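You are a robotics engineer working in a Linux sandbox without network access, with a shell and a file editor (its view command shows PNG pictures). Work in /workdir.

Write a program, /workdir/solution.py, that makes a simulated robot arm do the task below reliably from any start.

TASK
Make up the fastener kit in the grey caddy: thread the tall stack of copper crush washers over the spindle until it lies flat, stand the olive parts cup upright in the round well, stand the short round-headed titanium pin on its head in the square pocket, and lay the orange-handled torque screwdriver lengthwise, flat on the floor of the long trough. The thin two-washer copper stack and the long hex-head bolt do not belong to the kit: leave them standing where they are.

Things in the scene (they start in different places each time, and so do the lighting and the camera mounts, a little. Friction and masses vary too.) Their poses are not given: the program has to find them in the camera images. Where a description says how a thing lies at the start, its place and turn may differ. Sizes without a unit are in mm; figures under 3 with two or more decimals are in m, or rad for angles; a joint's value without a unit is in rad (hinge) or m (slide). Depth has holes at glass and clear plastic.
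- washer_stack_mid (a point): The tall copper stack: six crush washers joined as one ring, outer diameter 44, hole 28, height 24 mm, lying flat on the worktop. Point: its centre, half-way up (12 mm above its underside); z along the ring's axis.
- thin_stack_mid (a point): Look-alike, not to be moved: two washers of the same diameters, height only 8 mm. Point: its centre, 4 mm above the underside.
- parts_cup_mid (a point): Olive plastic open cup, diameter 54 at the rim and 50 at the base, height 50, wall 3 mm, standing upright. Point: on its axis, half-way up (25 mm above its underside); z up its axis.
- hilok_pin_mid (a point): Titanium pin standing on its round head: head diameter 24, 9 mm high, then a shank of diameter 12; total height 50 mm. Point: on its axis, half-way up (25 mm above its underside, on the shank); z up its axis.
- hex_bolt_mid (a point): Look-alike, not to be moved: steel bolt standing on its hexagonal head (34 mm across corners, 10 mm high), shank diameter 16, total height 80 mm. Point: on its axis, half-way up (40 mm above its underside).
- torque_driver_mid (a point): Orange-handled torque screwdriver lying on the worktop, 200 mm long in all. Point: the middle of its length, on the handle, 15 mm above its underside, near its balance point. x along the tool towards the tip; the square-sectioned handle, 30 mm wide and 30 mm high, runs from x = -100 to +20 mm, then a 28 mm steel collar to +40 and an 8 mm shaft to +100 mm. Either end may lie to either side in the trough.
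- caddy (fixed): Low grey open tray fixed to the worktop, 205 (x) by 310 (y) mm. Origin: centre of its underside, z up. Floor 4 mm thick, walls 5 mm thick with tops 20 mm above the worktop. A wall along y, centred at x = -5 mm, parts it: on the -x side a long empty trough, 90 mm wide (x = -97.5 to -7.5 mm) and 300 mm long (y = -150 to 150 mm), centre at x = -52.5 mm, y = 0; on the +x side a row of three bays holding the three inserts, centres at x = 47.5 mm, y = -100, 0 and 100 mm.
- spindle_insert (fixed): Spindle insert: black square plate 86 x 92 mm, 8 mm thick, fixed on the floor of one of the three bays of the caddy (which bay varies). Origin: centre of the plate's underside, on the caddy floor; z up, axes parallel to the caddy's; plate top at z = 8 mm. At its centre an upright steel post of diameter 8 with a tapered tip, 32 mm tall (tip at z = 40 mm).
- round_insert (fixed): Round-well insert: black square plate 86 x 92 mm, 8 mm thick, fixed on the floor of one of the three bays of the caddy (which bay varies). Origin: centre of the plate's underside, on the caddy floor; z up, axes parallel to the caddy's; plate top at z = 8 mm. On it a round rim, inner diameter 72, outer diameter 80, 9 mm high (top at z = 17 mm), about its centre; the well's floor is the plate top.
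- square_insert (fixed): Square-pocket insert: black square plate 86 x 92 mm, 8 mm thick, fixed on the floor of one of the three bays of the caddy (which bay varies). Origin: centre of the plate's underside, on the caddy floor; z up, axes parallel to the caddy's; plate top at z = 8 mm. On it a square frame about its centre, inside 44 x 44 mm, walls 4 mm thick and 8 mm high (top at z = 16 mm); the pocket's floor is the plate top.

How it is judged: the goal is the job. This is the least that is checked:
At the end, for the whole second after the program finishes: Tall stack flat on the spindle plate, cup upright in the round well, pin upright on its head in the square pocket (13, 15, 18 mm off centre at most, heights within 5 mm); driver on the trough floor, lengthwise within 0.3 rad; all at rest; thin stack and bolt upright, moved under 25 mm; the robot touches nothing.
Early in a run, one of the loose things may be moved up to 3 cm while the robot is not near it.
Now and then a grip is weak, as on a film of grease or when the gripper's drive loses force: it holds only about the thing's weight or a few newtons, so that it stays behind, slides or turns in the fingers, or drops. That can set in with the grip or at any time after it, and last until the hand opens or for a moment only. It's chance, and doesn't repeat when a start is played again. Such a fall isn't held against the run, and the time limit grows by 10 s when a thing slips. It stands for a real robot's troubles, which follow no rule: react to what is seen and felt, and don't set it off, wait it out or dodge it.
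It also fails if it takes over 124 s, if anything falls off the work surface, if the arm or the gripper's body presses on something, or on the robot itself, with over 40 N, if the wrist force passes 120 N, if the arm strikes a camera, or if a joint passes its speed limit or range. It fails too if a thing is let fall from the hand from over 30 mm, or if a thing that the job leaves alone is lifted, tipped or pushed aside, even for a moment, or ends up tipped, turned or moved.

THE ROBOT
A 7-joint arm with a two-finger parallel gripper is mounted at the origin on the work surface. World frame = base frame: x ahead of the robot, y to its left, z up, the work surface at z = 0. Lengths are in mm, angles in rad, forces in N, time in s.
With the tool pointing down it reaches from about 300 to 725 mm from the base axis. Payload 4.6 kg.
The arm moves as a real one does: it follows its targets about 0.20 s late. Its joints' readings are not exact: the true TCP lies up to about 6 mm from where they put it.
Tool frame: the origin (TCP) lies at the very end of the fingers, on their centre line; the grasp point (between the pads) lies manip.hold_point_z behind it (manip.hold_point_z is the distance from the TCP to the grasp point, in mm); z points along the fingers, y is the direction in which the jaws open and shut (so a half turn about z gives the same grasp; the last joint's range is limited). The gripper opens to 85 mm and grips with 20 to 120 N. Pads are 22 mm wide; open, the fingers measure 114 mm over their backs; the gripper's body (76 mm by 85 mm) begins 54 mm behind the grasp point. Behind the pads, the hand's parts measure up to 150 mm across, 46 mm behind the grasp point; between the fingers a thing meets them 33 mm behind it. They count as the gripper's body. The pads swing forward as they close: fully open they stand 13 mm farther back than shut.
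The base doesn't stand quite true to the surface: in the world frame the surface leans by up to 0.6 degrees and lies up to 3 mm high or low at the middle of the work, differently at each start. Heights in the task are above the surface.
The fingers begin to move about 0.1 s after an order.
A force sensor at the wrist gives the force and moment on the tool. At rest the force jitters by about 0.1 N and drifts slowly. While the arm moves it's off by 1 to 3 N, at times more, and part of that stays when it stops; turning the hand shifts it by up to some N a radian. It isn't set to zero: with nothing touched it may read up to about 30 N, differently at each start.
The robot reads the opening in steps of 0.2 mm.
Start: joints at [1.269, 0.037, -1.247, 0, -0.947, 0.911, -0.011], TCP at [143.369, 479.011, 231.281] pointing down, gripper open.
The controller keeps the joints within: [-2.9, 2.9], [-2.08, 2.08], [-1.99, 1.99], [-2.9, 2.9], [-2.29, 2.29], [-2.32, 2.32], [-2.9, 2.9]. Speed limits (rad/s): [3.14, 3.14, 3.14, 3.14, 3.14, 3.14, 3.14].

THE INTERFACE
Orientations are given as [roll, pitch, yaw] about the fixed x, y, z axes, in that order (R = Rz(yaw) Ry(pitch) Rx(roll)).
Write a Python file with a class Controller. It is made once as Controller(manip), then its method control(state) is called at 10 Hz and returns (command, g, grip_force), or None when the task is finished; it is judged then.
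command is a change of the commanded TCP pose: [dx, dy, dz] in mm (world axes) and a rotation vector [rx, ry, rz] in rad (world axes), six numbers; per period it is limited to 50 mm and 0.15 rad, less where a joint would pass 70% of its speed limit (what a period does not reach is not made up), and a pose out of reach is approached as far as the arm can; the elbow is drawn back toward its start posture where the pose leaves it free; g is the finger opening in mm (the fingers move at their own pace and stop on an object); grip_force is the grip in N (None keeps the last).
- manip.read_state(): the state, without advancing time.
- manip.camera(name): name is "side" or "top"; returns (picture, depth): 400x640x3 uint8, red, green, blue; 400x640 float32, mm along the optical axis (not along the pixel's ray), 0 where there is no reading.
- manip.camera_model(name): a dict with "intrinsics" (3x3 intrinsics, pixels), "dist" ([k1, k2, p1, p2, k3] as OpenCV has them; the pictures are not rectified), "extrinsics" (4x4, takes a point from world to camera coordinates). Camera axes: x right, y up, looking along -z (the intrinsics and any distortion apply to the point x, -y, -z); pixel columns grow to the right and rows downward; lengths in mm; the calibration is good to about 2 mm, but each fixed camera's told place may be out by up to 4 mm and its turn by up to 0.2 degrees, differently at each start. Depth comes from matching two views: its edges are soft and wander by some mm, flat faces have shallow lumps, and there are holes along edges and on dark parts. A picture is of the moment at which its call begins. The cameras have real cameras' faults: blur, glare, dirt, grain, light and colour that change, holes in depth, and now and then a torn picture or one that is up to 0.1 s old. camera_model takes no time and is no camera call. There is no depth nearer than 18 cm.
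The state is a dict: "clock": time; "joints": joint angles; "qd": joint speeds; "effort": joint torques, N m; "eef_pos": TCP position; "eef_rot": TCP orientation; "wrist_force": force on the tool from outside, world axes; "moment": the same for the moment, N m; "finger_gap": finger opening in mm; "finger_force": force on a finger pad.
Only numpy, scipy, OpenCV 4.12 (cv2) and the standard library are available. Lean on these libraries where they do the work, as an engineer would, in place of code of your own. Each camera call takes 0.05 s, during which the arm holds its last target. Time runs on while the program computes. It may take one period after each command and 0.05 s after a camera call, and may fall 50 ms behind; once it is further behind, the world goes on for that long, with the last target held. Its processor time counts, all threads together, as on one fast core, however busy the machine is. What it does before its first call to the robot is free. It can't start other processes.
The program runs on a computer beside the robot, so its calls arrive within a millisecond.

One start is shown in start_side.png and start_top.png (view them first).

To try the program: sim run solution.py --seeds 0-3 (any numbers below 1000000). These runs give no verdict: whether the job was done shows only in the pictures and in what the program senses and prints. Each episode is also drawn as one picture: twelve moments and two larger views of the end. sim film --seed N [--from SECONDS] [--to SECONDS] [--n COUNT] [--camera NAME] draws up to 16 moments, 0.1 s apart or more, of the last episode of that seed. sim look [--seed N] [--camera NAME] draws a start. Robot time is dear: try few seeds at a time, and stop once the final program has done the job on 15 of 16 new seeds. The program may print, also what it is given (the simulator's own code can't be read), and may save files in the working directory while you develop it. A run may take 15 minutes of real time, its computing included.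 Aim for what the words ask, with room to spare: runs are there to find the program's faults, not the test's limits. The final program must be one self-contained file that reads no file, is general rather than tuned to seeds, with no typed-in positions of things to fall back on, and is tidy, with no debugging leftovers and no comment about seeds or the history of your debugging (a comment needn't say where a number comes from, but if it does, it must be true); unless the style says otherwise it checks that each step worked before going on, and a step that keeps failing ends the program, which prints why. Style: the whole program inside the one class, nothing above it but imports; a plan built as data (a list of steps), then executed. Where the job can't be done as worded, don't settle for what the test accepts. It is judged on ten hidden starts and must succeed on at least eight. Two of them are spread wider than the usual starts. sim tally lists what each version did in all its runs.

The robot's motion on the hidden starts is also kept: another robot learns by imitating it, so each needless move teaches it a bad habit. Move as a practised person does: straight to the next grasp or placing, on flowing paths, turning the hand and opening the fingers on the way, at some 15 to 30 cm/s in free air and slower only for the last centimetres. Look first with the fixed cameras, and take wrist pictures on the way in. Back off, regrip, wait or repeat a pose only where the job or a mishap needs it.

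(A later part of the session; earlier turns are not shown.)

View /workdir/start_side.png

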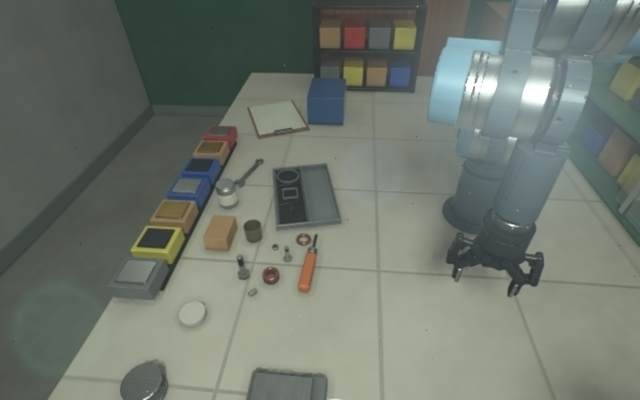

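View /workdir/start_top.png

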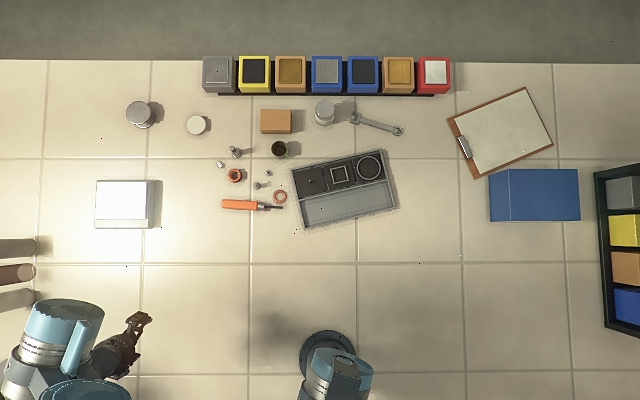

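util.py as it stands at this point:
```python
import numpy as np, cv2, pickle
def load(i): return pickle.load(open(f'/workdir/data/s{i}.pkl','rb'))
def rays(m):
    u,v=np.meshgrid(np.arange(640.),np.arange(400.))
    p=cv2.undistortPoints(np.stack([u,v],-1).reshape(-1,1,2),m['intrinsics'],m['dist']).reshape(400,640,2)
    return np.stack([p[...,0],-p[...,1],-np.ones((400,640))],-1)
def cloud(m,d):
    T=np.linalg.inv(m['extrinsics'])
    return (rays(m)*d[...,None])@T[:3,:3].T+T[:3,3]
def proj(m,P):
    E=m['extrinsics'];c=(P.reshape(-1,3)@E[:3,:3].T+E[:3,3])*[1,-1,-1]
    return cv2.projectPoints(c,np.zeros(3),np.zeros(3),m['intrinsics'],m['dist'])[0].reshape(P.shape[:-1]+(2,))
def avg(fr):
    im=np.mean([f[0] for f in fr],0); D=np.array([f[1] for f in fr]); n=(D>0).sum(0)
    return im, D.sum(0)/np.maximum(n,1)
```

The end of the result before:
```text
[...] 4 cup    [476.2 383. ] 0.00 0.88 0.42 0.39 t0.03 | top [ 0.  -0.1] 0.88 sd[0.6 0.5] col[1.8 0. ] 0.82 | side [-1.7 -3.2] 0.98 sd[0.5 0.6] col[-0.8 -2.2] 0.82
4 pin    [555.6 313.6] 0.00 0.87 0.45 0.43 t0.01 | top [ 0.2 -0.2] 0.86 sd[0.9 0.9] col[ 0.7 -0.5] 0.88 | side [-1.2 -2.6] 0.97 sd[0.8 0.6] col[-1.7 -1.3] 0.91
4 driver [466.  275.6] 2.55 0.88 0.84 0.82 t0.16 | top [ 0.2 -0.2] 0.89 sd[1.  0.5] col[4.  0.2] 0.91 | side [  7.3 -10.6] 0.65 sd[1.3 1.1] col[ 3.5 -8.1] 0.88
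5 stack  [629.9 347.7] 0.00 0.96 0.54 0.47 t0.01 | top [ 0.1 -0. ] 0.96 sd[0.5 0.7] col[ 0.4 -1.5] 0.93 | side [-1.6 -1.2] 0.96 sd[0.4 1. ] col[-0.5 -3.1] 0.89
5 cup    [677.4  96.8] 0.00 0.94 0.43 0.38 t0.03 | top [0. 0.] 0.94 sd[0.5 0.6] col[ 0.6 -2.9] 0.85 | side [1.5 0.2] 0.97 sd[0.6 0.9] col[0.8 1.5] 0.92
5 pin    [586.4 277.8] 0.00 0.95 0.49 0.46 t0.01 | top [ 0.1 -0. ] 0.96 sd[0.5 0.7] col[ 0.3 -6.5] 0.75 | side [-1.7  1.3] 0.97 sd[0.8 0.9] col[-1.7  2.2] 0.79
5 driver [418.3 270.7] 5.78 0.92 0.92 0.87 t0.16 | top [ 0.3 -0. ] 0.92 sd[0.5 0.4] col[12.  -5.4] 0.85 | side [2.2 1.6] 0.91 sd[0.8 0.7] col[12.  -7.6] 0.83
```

```bash
cd /workdir; cat > exp1.py <<'E'
import numpy as np, pickle
from scipy.spatial.transform import Rotation as Ro
class Controller:
    def __init__(s,m): s.m=m;s.gen=None;s.log=[];s.pics=[];s.g=85;s.f=40
    def control(s,st):
        s.st=st
        if s.gen is None:
            s.p=np.array(st['eef_pos']);s.R=Ro.from_euler('xyz',st['eef_rot']);s.gen=s.run()
        r=next(s.gen,None);s.log.append(dict(st,cmd=s.p.copy(),g=s.g))
        if r is None: pickle.dump((s.log,s.pics),open('/workdir/data/exp1.pkl','wb'))
        return r
    def go(s,p,yaw,T,lin=False,stop=None):
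        p0,R0=s.p.copy(),s.R;rv=(Ro.from_euler('xyz',[np.pi,0,yaw])*R0.inv()).as_rotvec();n=int(T*10)
        for i in range(1,n+1):
            if stop and stop(): return
            u=i/n;u=u if lin else u*u*(3-2*u);q=p0+u*(np.array(p)-p0);R=Ro.from_rotvec(rv*u)*R0
            c=np.r_[q-s.p,(R*s.R.inv()).as_rotvec()];s.p,s.R=q,R
            yield c,s.g,s.f
    def wait(s,n):
        for i in range(n): yield np.zeros(6),s.g,s.f
    def snap(s,tag):
        s.pics.append((tag,s.m.read_state(),s.m.camera('top'),s.m.camera('side')))
    def run(s):
        for (x,y),z,g,yaw in(((495,172),12,70,1.57),((609,331),22,50,1.57)):
            s.g=g
            yield from s.go([x,y,120],yaw,2.5 if g==70 else 1.2);s.snap('above')
            yield from s.go([x,y,z],yaw,1);yield from s.wait(4);s.snap('down')
            s.g=0;yield from s.wait(10);s.snap('shut')
            yield from s.go([x,y,90],yaw,.8);yield from s.wait(4);s.snap('held')
            yield from s.go([x,y,z+8],yaw,.8);f0=s.st['wrist_force'][2]
            yield from s.go([x,y,z-4],yaw,.6,True,lambda:s.st['wrist_force'][2]-f0>6);yield from s.wait(5)
            s.g=g;yield from s.wait(7)
            yield from s.go([x,y,120],yaw,.8)
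        s.g=44
        yield from s.go([600,-280,100],1.3,3);yield from s.wait(4);s.snap('caddy')
        yield from s.go([600,-280,100],0,1.5);yield from s.wait(4);s.snap('caddy')
E
sim run exp1.py --seeds 0; cat > v3.py <<'E'
from util import *
np.set_printoptions(precision=1,suppress=True,linewidth=200,floatmode='fixed')
log,pics=pickle.load(open('data/exp1.pkl','rb'));d=load(0)
for l in log[:3]+log[12:14]+log[22:140]+log[-2:]: print('%.2f'%l['clock'],l['cmd'],l['eef_pos'],l['wrist_force']-log[0]['wrist_force'],l['g'],'%.1f %.1f'%(l['finger_gap'],l['finger_force']))
print(log[-1]['joints'].round(2).tolist(),log[-1]['eef_rot'].tolist())
o=[]
for tag,st,*fr in pics:
    r=[]
    for n,(im,D) in zip(('top','side'),fr):
        m=d[n+'_m'];u,v=proj(m,st['eef_pos']).astype(int);P=cloud(m,D)
        h=cv2.applyColorMap(np.clip((P[...,2]+10)*255/250,0,255).astype(np.uint8),cv2.COLORMAP_TURBO); h[D==0]=0
        for a in(im[...,::-1],h): r.append(cv2.resize(a[v-50:v+25,u-37:u+38],None,fx=3,fy=3,interpolation=cv2.INTER_NEAREST))
    o.append(np.hstack(r))
cv2.imwrite('pics/hand.png',np.vstack([np.hstack(o[i:i+2]) for i in range(0,10,2)]))
E
python3 v3.py
```

View /workdir/pics/hand.png

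```text
seed 0: ran (25.3 s)
  peaks (forces smoothed over 0.04 s; joint_speed as a share of its limit): {'wrist_N': 65.15, 'joint_speed': 0.4}
seed 0 drawn, picture: /workdir/pics/film_7_0.png
1 run
0.00 [144.9 477.4 230.5] [143.3 478.8 231.0] [0.0 0.0 0.0] 70 85.4 0.0
0.10 [149.7 473.3 229.0] [143.3 478.8 231.0] [-0.2 -0.1 -0.0] 70 85.4 0.0
0.20 [157.3 466.6 226.6] [144.1 478.4 230.9] [-0.8  0.4 -0.1] 70 73.2 0.0
1.20 [329.7 316.2 172.2] [271.0 369.1 191.3] [ 0.5  1.2 -0.5] 70 69.9 0.0
1.30 [350.6 297.9 165.6] [291.3 351.2 184.9] [-1.5  0.0 -0.3] 70 69.9 0.0
2.20 [488.6 177.6 122.0] [458.4 203.7 131.3] [-1.4 -0.4 -0.0] 70 69.9 0.0
2.30 [493.4 173.4 120.5] [470.3 193.1 127.5] [-0.4  0.7  0.4] 70 69.9 0.0
2.40 [495.0 172.0 120.0] [479.9 184.5 124.4] [-0.3 -0.1 -0.7] 70 69.9 0.0
2.50 [495.0 172.0 117.0] [487.2 178.3 122.3] [-0.6 -0.2 -0.3] 70 69.9 0.0
2.70 [495.0 172.0 108.8] [493.7 173.1 120.4] [-0.4  0.4 -0.3] 70 69.9 0.0
2.80 [495.0 172.0  96.7] [494.4 172.6 119.2] [-0.3  0.1  0.1] 70 69.9 0.0
2.90 [495.0 172.0  82.0] [495.3 172.6 114.6] [-0.1 -0.3  0.7] 70 69.9 0.0
3.00 [495.0 172.0  66.0] [495.3 172.4 105.6] [-1.0 -1.1  0.7] 70 69.9 0.0
3.10 [495.0 172.0  50.0] [495.3 172.4  93.3] [0.0 0.9 0.6] 70 69.9 0.0
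3.20 [495.0 172.0  35.3] [495.3 172.3  78.9] [-0.9 -0.4  0.1] 70 69.9 0.0
3.30 [495.0 172.0  23.2] [495.3 172.3  63.6] [-0.4 -0.3 -0.2] 70 69.9 0.0
3.40 [495.0 172.0  15.0] [495.2 172.3  48.6] [-1.0 -0.4  0.3] 70 69.9 0.0
3.50 [495.0 172.0  12.0] [495.2 172.2  35.0] [-0.0  0.4 -0.8] 70 69.9 0.0
3.60 [495.0 172.0  12.0] [495.1 172.2  24.3] [-1.0  0.2 -1.1] 70 69.9 0.0
3.70 [495.0 172.0  12.0] [495.0 172.1  17.5] [-0.6 -0.1 -0.2] 70 69.9 0.0
3.80 [495.0 172.0  12.0] [495.1 172.2  14.4] [-0.4 -0.1 -0.1] 70 69.9 0.0
3.90 [495.0 172.0  12.0] [495.2 172.2  13.2] [-0.5 -0.2 -0.3] 70 69.9 0.0
4.00 [495.0 172.0  12.0] [495.2 172.2  12.7] [-0.9  0.3 -0.1] 0 69.9 0.0
4.20 [495.0 172.0  12.0] [495.1 172.2  12.4] [-0.6  0.2  0.1] 0 69.9 0.0
4.30 [495.0 172.0  12.0] [495.1 172.2  12.3] [-0.6  0.2  0.1] 0 57.1 0.0
4.40 [495.0 172.0  12.0] [495.2 172.2  12.4] [-6.2 -1.5 35.5] 0 42.4 38.3
4.50 [495.0 172.0  12.0] [495.3 172.3  12.5] [-5.4 -1.7 23.8] 0 42.2 37.2
4.60 [495.0 172.0  12.0] [495.4 172.2  12.6] [-5.4 -1.6 23.7] 0 42.2 37.2
4.70 [495.0 172.0  12.0] [495.4 172.3  12.6] [-5.6 -1.5 23.7] 0 42.2 37.2
4.80 [495.0 172.0  12.0] [495.3 172.2  12.6] [-5.4 -1.6 23.6] 0 42.2 37.2
4.90 [495.0 172.0  12.0] [495.3 172.3  12.6] [-5.6 -1.7 23.3] 0 42.2 37.2
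5.00 [495.0 172.0  12.0] [495.4 172.3  12.6] [-6.0 -1.8 23.1] 0 42.2 37.3
5.10 [495.0 172.0  15.4] [495.4 172.3  12.6] [-5.9 -1.9 22.6] 0 42.2 37.3
5.30 [495.0 172.0  24.2] [495.3 172.2  12.6] [-4.6 -1.4 16.7] 0 42.1 38.1
5.40 [495.0 172.0  36.7] [495.2 172.2  13.2] [-0.7  0.5 -3.1] 0 41.9 40.7
5.50 [495.0 172.0  51.0] [494.7 172.0  18.0] [-1.2 -0.3 -2.7] 0 41.9 40.7
5.60 [495.0 172.0  65.3] [494.8 172.1  27.5] [-0.8  0.1 -2.1] 0 41.9 40.7
5.70 [495.0 172.0  77.8] [495.2 172.2  40.0] [-0.6 -0.1 -1.7] 0 41.9 40.7
5.80 [495.0 172.0  86.6] [495.4 172.3  53.6] [-0.1 -0.1 -1.8] 0 41.9 40.7
5.90 [495.0 172.0  90.0] [495.5 172.3  66.7] [-0.5 -0.9 -1.0] 0 41.9 40.7
6.00 [495.0 172.0  90.0] [495.5 172.3  77.6] [ 0.3  0.6 -0.9] 0 41.9 40.7
6.10 [495.0 172.0  90.0] [495.4 172.3  84.7] [-0.3  0.6 -1.2] 0 41.9 40.7
6.20 [495.0 172.0  90.0] [495.2 172.2  88.0] [-0.5  0.1 -1.5] 0 41.9 40.7
6.30 [495.0 172.0  90.0] [495.1 172.2  89.3] [-0.7 -0.1 -1.9] 0 41.9 40.7
6.40 [495.0 172.0  87.0] [495.0 172.1  89.8] [-0.6  0.0 -2.1] 0 41.9 40.7
6.60 [495.0 172.0  79.1] [495.0 172.1  90.0] [-0.4  0.1 -1.9] 0 41.9 40.7
6.70 [495.0 172.0  67.9] [495.0 172.1  89.5] [-0.1  0.1 -1.1] 0 41.9 40.7
6.80 [495.0 172.0  55.0] [495.1 172.2  84.9] [-0.8 -0.1 -1.4] 0 41.9 40.7
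6.90 [495.0 172.0  42.1] [495.2 172.2  76.3] [-1.0 -0.1 -0.3] 0 41.9 40.7
7.00 [495.0 172.0  30.9] [495.2 172.2  65.3] [-0.6  0.3 -1.4] 0 41.9 40.7
7.10 [495.0 172.0  23.0] [495.1 172.2  53.1] [-0.3  0.5 -1.3] 0 41.9 40.7
7.20 [495.0 172.0  20.0] [495.0 172.2  41.3] [-0.8  0.2 -1.9] 0 41.9 40.7
7.30 [495.0 172.0  18.0] [495.0 172.1  31.5] [-0.6  0.1 -2.5] 0 41.9 40.7
7.40 [495.0 172.0  16.0] [494.9 172.1  25.1] [-0.6  0.2 -1.6] 0 41.9 40.7
7.50 [495.0 172.0  14.0] [495.1 172.2  21.2] [-0.5  0.1 -1.8] 0 41.9 40.7
7.60 [495.0 172.0  12.0] [495.2 172.2  18.6] [-0.5  0.2 -2.0] 0 41.9 40.7
7.70 [495.0 172.0  10.0] [495.2 172.2  16.3] [-0.6  0.2 -2.0] 0 41.9 40.7
7.80 [495.0 172.0   8.0] [495.2 172.2  14.1] [-0.3  0.5 -1.8] 0 41.9 40.7
7.90 [495.0 172.0   8.0] [495.3 172.3  12.6] [-6.4 -1.6 26.5] 0 41.9 43.2
8.00 [495.0 172.0   8.0] [495.8 172.4  12.4] [-12.1  -3.9  49.5] 0 41.9 45.3
8.10 [495.0 172.0   8.0] [496.4 172.6  12.3] [-13.9  -4.4  59.3] 0 41.9 46.2
8.20 [495.0 172.0   8.0] [496.7 172.7  12.3] [-14.8  -4.9  62.3] 0 41.9 46.5
8.30 [495.0 172.0   8.0] [496.8 172.7  12.3] [-14.9  -5.0  63.2] 0 41.9 46.6
8.40 [495.0 172.0   8.0] [496.8 172.8  12.3] [-15.1  -5.2  63.4] 70 41.9 46.6
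8.50 [495.0 172.0   8.0] [496.9 172.8  12.3] [-14.9  -4.9  63.3] 70 41.9 46.6
8.60 [495.0 172.0   8.0] [496.1 172.5   9.2] [-0.7 -0.2 -0.5] 70 55.1 0.0
8.70 [495.0 172.0   8.0] [495.4 172.3   8.4] [-0.5  0.0  0.1] 70 69.1 0.0
8.80 [495.0 172.0   8.0] [495.3 172.3   8.3] [-0.5  0.0  0.1] 70 69.9 0.0
8.90 [495.0 172.0   8.0] [495.3 172.3   8.3] [-0.7  0.1 -0.1] 70 69.9 0.0
9.00 [495.0 172.0   8.0] [495.3 172.3   8.2] [-0.6  0.1 -0.0] 70 69.9 0.0
9.10 [495.0 172.0  12.8] [495.3 172.2   8.2] [-0.6  0.3  0.1] 70 69.9 0.0
9.20 [495.0 172.0  25.5] [495.1 172.2   8.2] [-0.4 -0.1 -0.1] 70 69.9 0.0
9.30 [495.0 172.0  43.4] [494.6 172.0   9.8] [-0.6 -0.2 -1.0] 70 69.9 0.0
9.40 [495.0 172.0  64.0] [494.5 172.0  17.5] [-1.2 -0.1 -0.1] 70 69.9 0.0
9.50 [495.0 172.0  84.6] [494.9 172.1  30.9] [-1.1  0.1 -0.4] 70 69.9 0.0
9.60 [495.0 172.0 102.5] [495.3 172.3  48.4] [ 0.8 -0.6  1.1] 70 69.9 0.0
9.70 [495.0 172.0 115.2] [495.6 172.4  67.8] [-0.3  0.3 -0.1] 70 69.9 0.0
9.80 [495.0 172.0 120.0] [495.7 172.4  86.5] [-0.6  0.3  0.5] 70 69.9 0.0
9.90 [497.2 175.1 120.0] [495.7 172.4 102.2] [-1.3  0.6  0.1] 50 69.9 0.0
10.00 [503.4 183.8 120.0] [495.7 172.4 112.4] [-0.7  0.6  0.1] 50 69.9 0.0
10.10 [512.8 196.8 120.0] [496.6 173.7 117.5] [-0.4 -0.3  0.4] 50 57.1 0.0
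10.20 [524.6 213.2 120.0] [499.6 178.5 119.3] [-1.3 -0.0 -0.4] 50 50.0 0.0
10.30 [537.9 231.8 120.0] [506.6 187.9 120.0] [-0.8 -0.8  0.4] 50 50.0 0.0
10.40 [552.0 251.5 120.0] [516.0 200.8 120.4] [-1.4  0.1  0.3] 50 50.0 0.0
10.50 [566.1 271.2 120.0] [527.6 216.8 120.6] [-0.4 -0.6  0.9] 50 50.0 0.0
10.60 [579.4 289.8 120.0] [540.7 234.8 120.7] [-0.0 -0.6  0.1] 50 50.0 0.0
10.70 [591.2 306.2 120.0] [554.5 253.8 120.8] [ 0.6 -0.7  1.2] 50 50.0 0.0
10.80 [600.6 319.2 120.0] [568.1 272.7 120.8] [-1.6 -1.3  0.3] 50 50.0 0.0
10.90 [606.8 327.9 120.0] [580.7 290.5 120.7] [ 0.4 -0.4 -0.2] 50 50.0 0.0
11.00 [609.0 331.0 120.0] [591.5 305.9 120.4] [-0.0  0.1 -0.5] 50 50.0 0.0
11.10 [609.0 331.0 117.3] [599.8 317.8 120.2] [-0.2 -0.4 -0.4] 50 50.0 0.0
11.30 [609.0 331.0 109.8] [607.4 328.9 119.8] [-0.7 -0.1  0.2] 50 50.0 0.0
11.40 [609.0 331.0  98.8] [608.3 330.2 118.7] [-0.4 -0.0  0.3] 50 50.0 0.0
11.50 [609.0 331.0  85.5] [609.0 330.8 115.2] [-0.6  0.0 -0.5] 50 50.0 0.0
11.60 [609.0 331.0  71.0] [609.3 331.1 107.3] [-0.9  0.0  0.4] 50 50.0 0.0
11.70 [609.0 331.0  56.5] [609.2 331.2  96.0] [-0.9 -0.5  0.5] 50 50.0 0.0
11.80 [609.0 331.0  43.2] [609.2 331.2  82.9] [-0.7  0.1  0.6] 50 50.0 0.0
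11.90 [609.0 331.0  32.2] [609.1 331.2  68.9] [-0.1 -0.4 -0.1] 50 50.0 0.0
12.00 [609.0 331.0  24.7] [609.1 331.2  55.2] [-0.2 -0.5 -0.6] 50 50.0 0.0
12.10 [609.0 331.0  22.0] [609.0 331.2  42.9] [-0.5  0.0 -0.7] 50 50.0 0.0
12.20 [609.0 331.0  22.0] [609.0 331.1  33.1] [-0.3 -0.4  0.3] 50 50.0 0.0
12.30 [609.0 331.0  22.0] [609.0 331.1  26.9] [-0.8  0.3 -0.6] 50 50.0 0.0
12.40 [609.0 331.0  22.0] [609.0 331.2  24.1] [-0.9  0.3 -0.2] 50 50.0 0.0
12.50 [609.0 331.0  22.0] [609.2 331.3  23.2] [-0.4  0.2  0.1] 50 50.0 0.0
12.60 [609.0 331.0  22.0] [609.4 331.4  22.8] [-0.1  0.2  0.3] 0 50.0 0.0
12.80 [609.0 331.0  22.0] [609.4 331.4  22.4] [-0.5  0.3  0.2] 0 50.0 0.0
12.90 [609.0 331.0  22.0] [609.2 331.3  22.2] [-0.4  0.3  0.1] 0 36.7 0.0
13.00 [609.0 331.0  22.0] [609.0 331.2  22.0] [-0.3 -0.0 -0.1] 0 21.7 0.0
13.10 [609.0 331.0  22.0] [608.9 331.1  22.0] [-1.2 -0.5  6.0] 0 10.6 39.3
13.20 [609.0 331.0  22.0] [608.9 331.1  22.1] [-0.3 -0.1  3.5] 0 10.6 39.0
13.30 [609.0 331.0  22.0] [608.9 331.1  22.1] [-0.4 -0.3  2.4] 0 10.6 38.9
13.40 [609.0 331.0  22.0] [608.9 331.1  22.1] [-0.6 -0.1  2.3] 0 10.6 38.9
13.50 [609.0 331.0  22.0] [608.9 331.1  22.1] [-0.5 -0.2  1.8] 0 10.6 38.9
13.60 [609.0 331.0  22.0] [608.9 331.1  22.1] [-0.9 -0.2  1.5] 0 10.6 38.9
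13.70 [609.0 331.0  24.9] [608.9 331.1  22.1] [-0.6  0.0  0.9] 0 10.6 38.9
13.90 [609.0 331.0  32.6] [609.0 331.2  22.2] [-0.6 -0.0 -0.2] 0 10.6 38.9
14.00 [609.0 331.0  43.5] [609.2 331.3  23.1] [-0.4  0.5 -0.4] 0 10.6 38.9
14.10 [609.0 331.0  56.0] [608.9 331.1  27.5] [-0.9  0.4 -0.0] 0 10.6 38.9
14.20 [609.0 331.0  68.5] [609.0 331.2  35.8] [-0.5  0.4 -0.8] 0 10.6 38.9
14.30 [609.0 331.0  79.4] [609.2 331.3  46.6] [-0.4  0.5 -0.4] 0 10.6 38.9
14.40 [609.0 331.0  87.1] [609.3 331.3  58.4] [-0.1 -0.7 -0.7] 0 10.6 38.9
14.50 [609.0 331.0  90.0] [609.4 331.3  69.8] [-0.3  0.7  0.1] 0 10.6 38.9
14.60 [609.0 331.0  90.0] [609.4 331.3  79.4] [-0.5  0.5  0.0] 0 10.6 38.9
23.80 [ 600.0 -280.0  100.0] [ 600.2 -279.9  100.3] [ 1.6 -1.3  0.0] 44 44.0 0.0
23.90 [ 600.0 -280.0  100.0] [ 600.1 -279.8  100.3] [ 1.6 -1.3 -0.0] 44 44.0 0.0
[-0.45, 0.58, -0.94, 0.0, -0.66, 0.96, -0.45] [-3.141212796754484, -0.0006266165180319749, 0.0018750325131557943]
```

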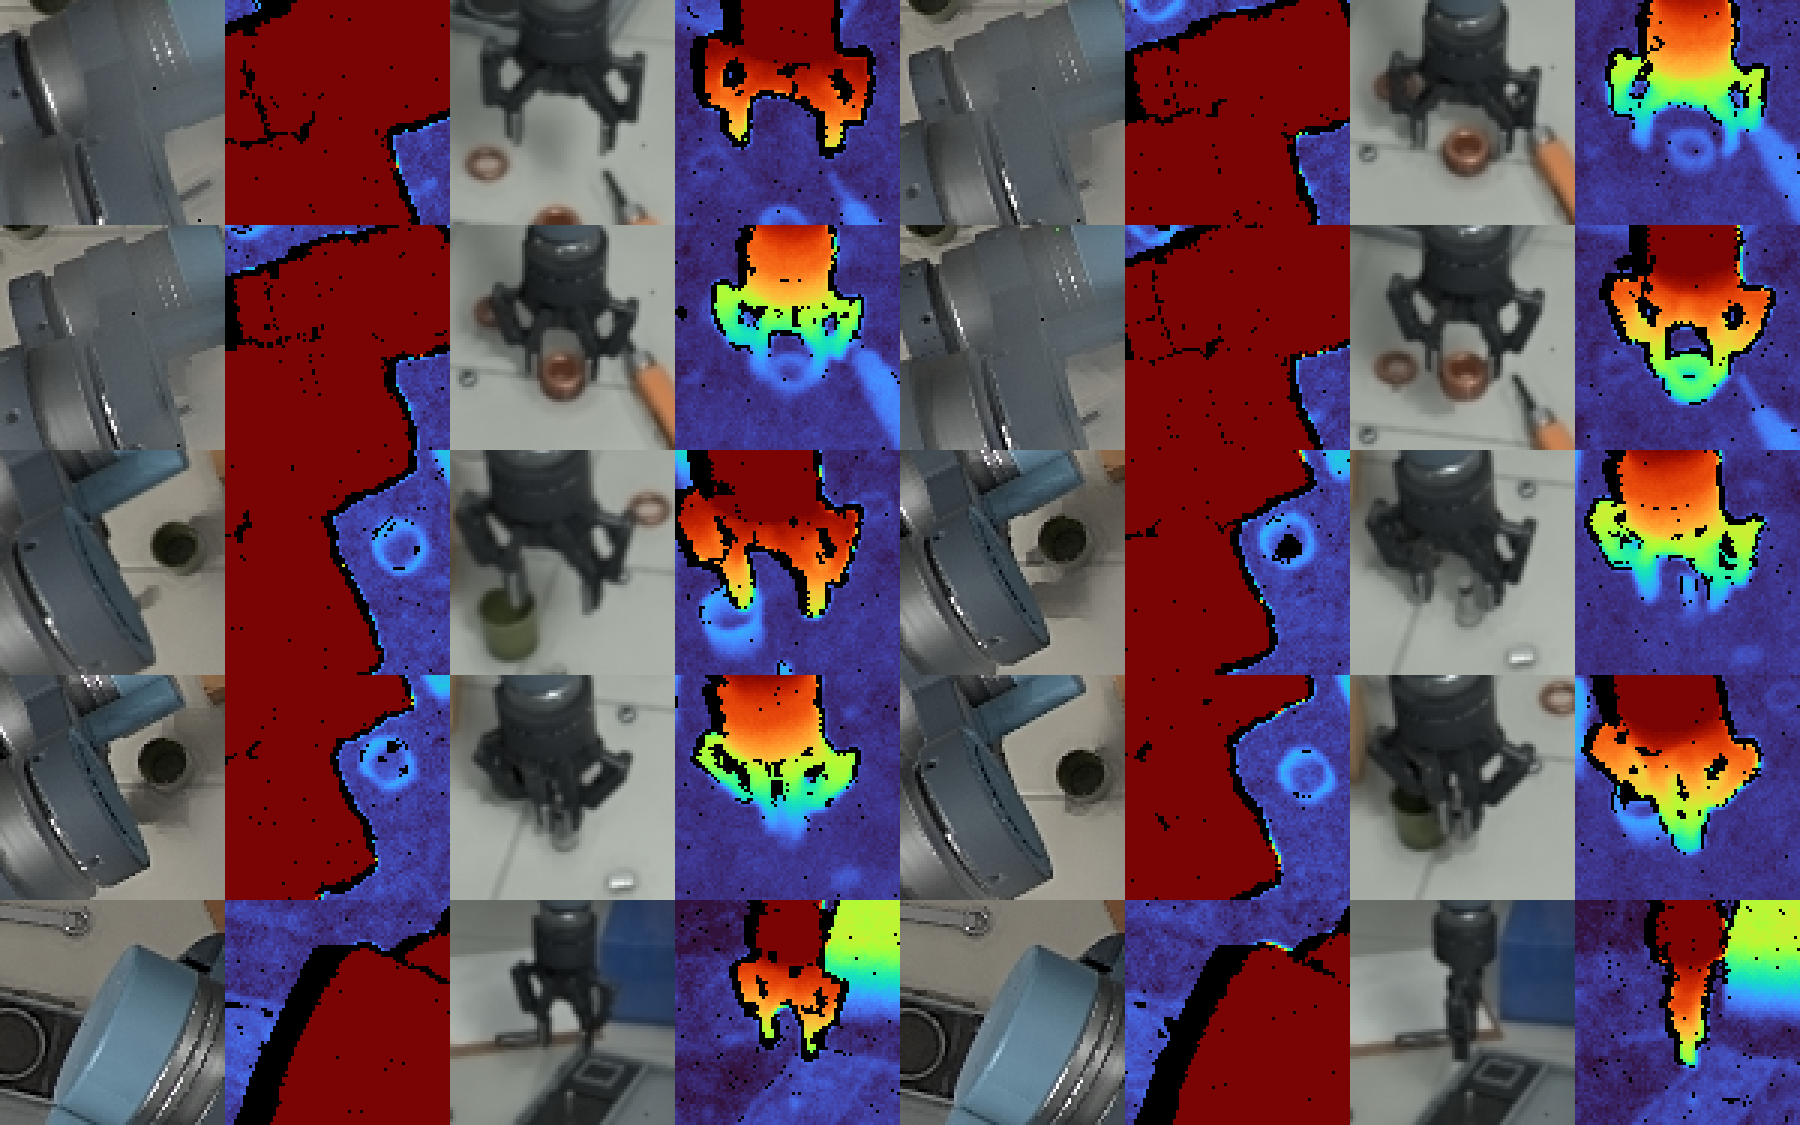

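```bash
cd /workdir; cat > v4.py <<'E'
from util import *
from scipy.optimize import least_squares
np.set_printoptions(precision=1,suppress=True,linewidth=200,floatmode='fixed')
log,pics=pickle.load(open('data/exp1.pkl','rb'));d=load(0)
for j,(tag,st,_,(im,D)) in enumerate(pics):
    P=(cloud(d['side_m'],D)-st['eef_pos'])[cv2.erode((D>0).astype(np.uint8),np.ones((3,3)))>0];line=tag+str(st['eef_pos'])
    for z0,z1,r in ([(z,z+15,None) for z in range(90,270,15)] if j in(2,6) else [])+[(120,160,None),(120,160,37.5)]:
        p=P[(P[:,2]>z0)&(P[:,2]<z1)&(np.hypot(P[:,0],P[:,1])<55)]
        if len(p)<10: continue
        f=least_squares(lambda x:np.hypot(*(p[:,:2]-x[:2]).T)-(r or x[2]),[0,0,37.],loss='soft_l1')
        line+=('\n   ' if z1-z0<20 else ' | ')+f'{z0} {f.x} n{len(p)} {f.fun.std():.1f}'
    print(line)
for l in log[142:165]: print('%.2f'%l['clock'],l['cmd'],l['eef_pos'],l['wrist_force']-log[0]['wrist_force'],l['g'],'%.1f %.1f'%(l['finger_gap'],l['finger_force']))
E
python3 v4.py
```

View /workdir/pics/film_7_0.png

```text
above[487.2 178.3 122.3] | 120 [ 2.6 -2.4 36.9] n267 1.9 | 120 [ 2.7 -3.1 37.0] n267 1.9
down[495.2 172.2  12.7] | 120 [ 1.7 -0.6 37.5] n204 2.8 | 120 [ 1.7 -0.6 37.0] n204 2.8
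shut[495.4 172.3  12.6]
   90 [  -8.1 -138.4  157.3] n39 3.1
   105 [  1.4 -63.9  83.2] n42 1.9
   120 [-0.1 -3.5 37.7] n39 1.9
   135 [ 1.2  1.6 36.7] n91 1.3
   150 [ 2.0  0.7 37.6] n78 1.1
   165 [-0.8  5.3 29.9] n198 4.0
   180 [-0.7 -0.8 27.7] n96 1.5
   195 [-0.4  1.0 29.0] n81 1.4
   210 [ 0.3 -0.9 31.9] n86 1.2
   225 [-0.9 -1.1 32.2] n108 1.2
   240 [-1.3 -1.1 31.6] n123 1.3
   255 [ 0.5 -2.1 31.6] n100 1.3 | 120 [ 0.9  2.1 35.8] n186 2.0 | 120 [ 1.2  0.2 37.0] n186 2.0
held[495.0 172.1  89.8] | 120 [ 1.2 -2.1 38.2] n231 2.5 | 120 [ 0.9 -1.4 37.0] n231 2.5
above[599.8 317.8 120.2] | 120 [ 2.7  1.1 38.7] n261 2.1 | 120 [ 2.2  2.3 37.0] n261 2.2
down[609.4 331.4  22.8] | 120 [-0.3  2.0 35.8] n224 1.5 | 120 [ 0.4  0.1 37.0] n224 1.5
shut[608.9 331.1  22.1]
   90 [  2.1 -77.4  96.5] n70 4.0
   105 [  5.5 -45.1  67.9] n32 1.9
   120 [  2.4 -10.9  43.0] n21 1.7
   135 [ 0.9 -0.8 38.3] n115 0.9
   150 [ 2.0 -1.6 39.2] n132 1.1
   165 [-0.5  5.2 30.7] n242 3.3
   180 [ 1.3 -2.5 30.1] n94 1.1
   195 [ 1.2 -4.5 34.2] n84 1.3
   210 [-0.3 -3.8 34.4] n132 1.1
   225 [-0.6 -0.8 31.3] n139 1.1
   240 [-0.8 -4.5 34.1] n128 1.1
   255 [-2.1 -0.3 31.4] n123 1.4 | 120 [ 0.7 -0.0 37.5] n223 1.4 | 120 [ 0.7 -0.0 37.0] n223 1.4
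held[608.9 331.1  89.8] | 120 [-0.9 -2.1 37.6] n270 2.1 | 120 [-0.9 -2.0 37.0] n270 2.1
caddy[ 600.1 -279.5  100.3] | 120 [-4.1 -1.9 37.6] n96 3.5 | 120 [-4.1 -1.7 37.0] n96 3.5
caddy[ 600.1 -279.8  100.3] | 120 [-3.4  7.1 30.0] n97 2.5 | 120 [-0.9 -0.8 37.0] n97 2.7
14.90 [609.0 331.0  90.0] [609.1 331.1  89.4] [-0.7 -0.1 -0.4] 0 10.6 38.9
15.00 [609.0 331.0  87.4] [608.9 331.1  89.8] [-0.6  0.0 -0.5] 0 10.6 38.9
15.20 [609.0 331.0  80.6] [608.8 331.0  90.0] [-0.8 -0.1 -0.5] 0 10.6 38.9
15.30 [609.0 331.0  71.0] [608.8 331.0  89.6] [-0.7 -0.1 -0.2] 0 10.6 38.9
15.40 [609.0 331.0  60.0] [609.3 331.3  86.1] [-0.5 -0.0  0.5] 0 10.6 38.9
15.50 [609.0 331.0  49.0] [609.3 331.3  78.7] [-0.3 -0.3  0.4] 0 10.6 38.9
15.60 [609.0 331.0  39.4] [609.2 331.2  69.0] [-0.0 -0.5  0.1] 0 10.6 38.9
15.70 [609.0 331.0  32.6] [609.1 331.2  58.5] [-0.5  0.1 -0.1] 0 10.6 38.9
15.80 [609.0 331.0  30.0] [609.0 331.1  48.4] [-0.4  0.5 -0.4] 0 10.6 38.9
15.90 [609.0 331.0  28.0] [609.0 331.1  39.9] [-0.2  0.2 -0.8] 0 10.6 38.9
16.00 [609.0 331.0  26.0] [609.0 331.1  34.3] [-0.5  0.1 -0.1] 0 10.6 38.9
16.10 [609.0 331.0  24.0] [609.1 331.2  31.0] [-0.1  0.2 -0.2] 0 10.6 38.9
16.20 [609.0 331.0  22.0] [609.2 331.2  28.5] [-0.5 -0.2 -0.6] 0 10.6 38.9
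16.30 [609.0 331.0  20.0] [609.2 331.2  26.2] [-0.4 -0.3 -0.4] 0 10.6 38.9
16.40 [609.0 331.0  18.0] [609.2 331.2  24.1] [-1.0 -0.2 -0.2] 0 10.6 38.9
16.50 [609.0 331.0  18.0] [609.2 331.2  22.1] [-0.4  0.0  2.8] 0 10.6 39.3
16.60 [609.0 331.0  18.0] [609.8 331.5  21.9] [-6.0 -3.0 26.9] 0 10.6 41.8
16.70 [609.0 331.0  18.0] [610.2 331.7  21.8] [-7.4 -3.5 33.1] 0 10.6 42.6
16.80 [609.0 331.0  18.0] [610.4 331.9  21.8] [-7.8 -3.9 36.4] 0 10.6 42.9
16.90 [609.0 331.0  18.0] [610.5 331.9  21.8] [-8.1 -3.9 37.9] 0 10.6 43.1
17.00 [609.0 331.0  18.0] [610.6 332.0  21.8] [-8.5 -4.3 39.0] 50 10.6 43.2
17.10 [609.0 331.0  18.0] [610.6 332.0  21.8] [-8.9 -4.3 40.1] 50 10.6 43.3
17.20 [609.0 331.0  18.0] [610.0 331.7  19.1] [-0.5 -0.4 -0.4] 50 24.0 0.0
```

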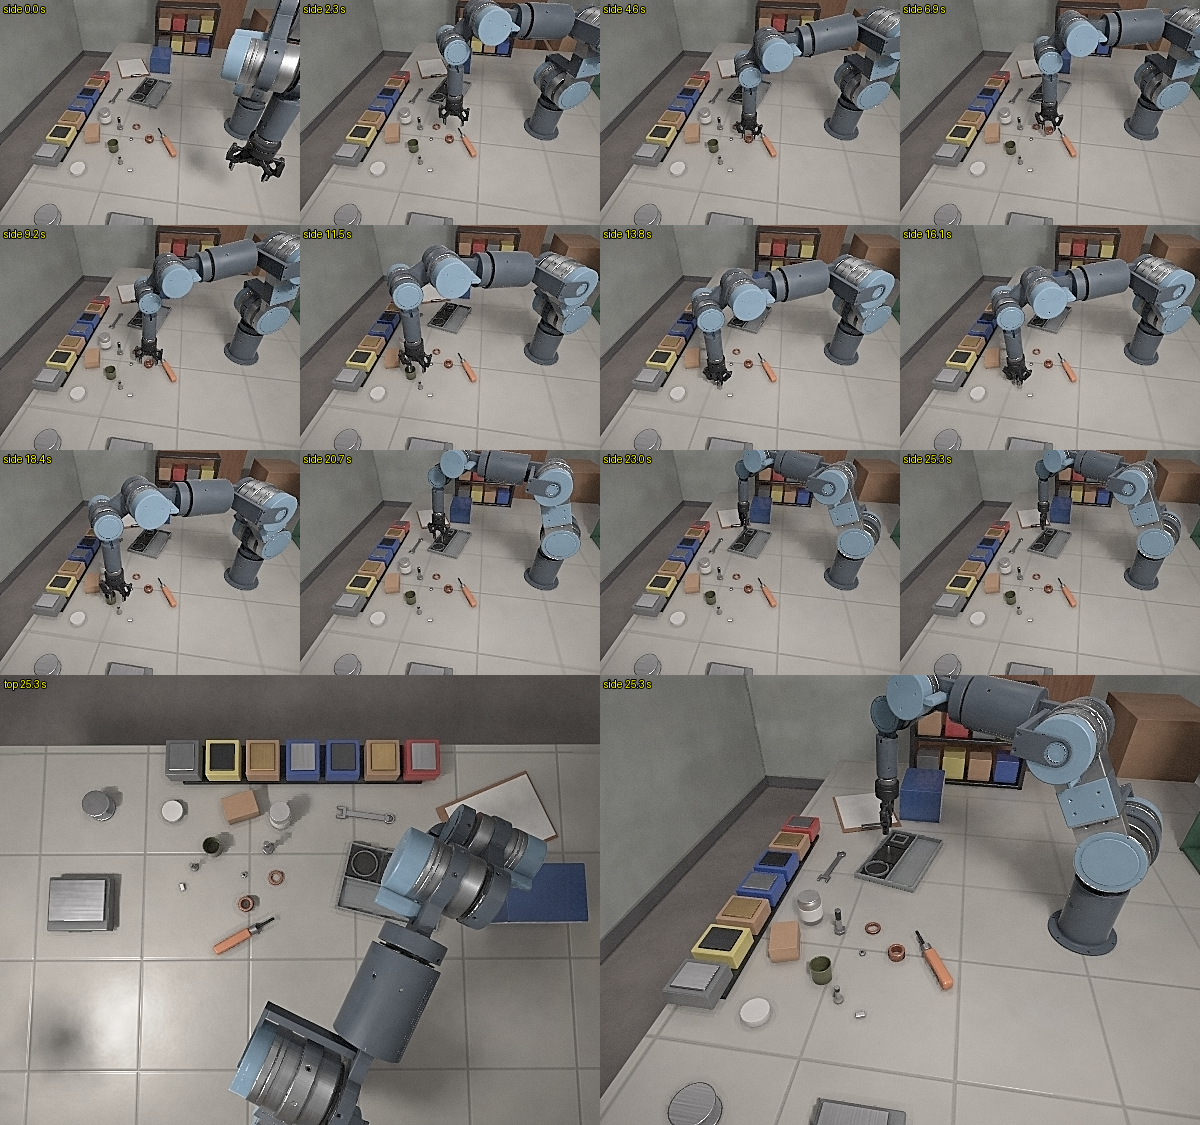

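```bash
cd /workdir; cat > kin.py <<'E'
from util import *
np.set_printoptions(precision=2,suppress=True,linewidth=200)
log,pics=pickle.load(open('data/exp1.pkl','rb'))
q=np.array([l['joints'] for l in log]);p=np.array([l['eef_pos'] for l in log])
r=p[:,0]*np.cos(q[:,0])+p[:,1]*np.sin(q[:,0]);t=-p[:,0]*np.sin(q[:,0])+p[:,1]*np.cos(q[:,0]);print(t.min(),t.max(),q.min(0),q.max(0))
a=np.cumsum(np.c_[q[:,1],-q[:,2],-q[:,4],q[:,5]],1);print(a[:,3].min(),a[:,3].max())
n=len(q);A=np.block([[np.ones((n,1)),np.zeros((n,1)),np.sin(a),np.cos(a[:,:3])],[np.zeros((n,1)),np.ones((n,1)),np.cos(a),-np.sin(a[:,:3])]])
x,res,_,sv=np.linalg.lstsq(A,np.r_[r,p[:,2]],rcond=None);print(x,res,sv)
E
python3 kin.py
```

```text
5.660668329935788 5.936814963450132 [-0.45 -0.1  -1.55  0.   -1.    0.59 -1.75] [ 1.27  0.74 -0.77  0.   -0.57  1.08 -0.01]
3.1367721929238765 3.1436255240652167
[  0.   295.28 277.34 395.88 139.3  367.75  -0.    -0.01   0.03] [0.] [33.66 30.05  4.46  4.44  1.49  1.23  0.13  0.12  0.01]
```

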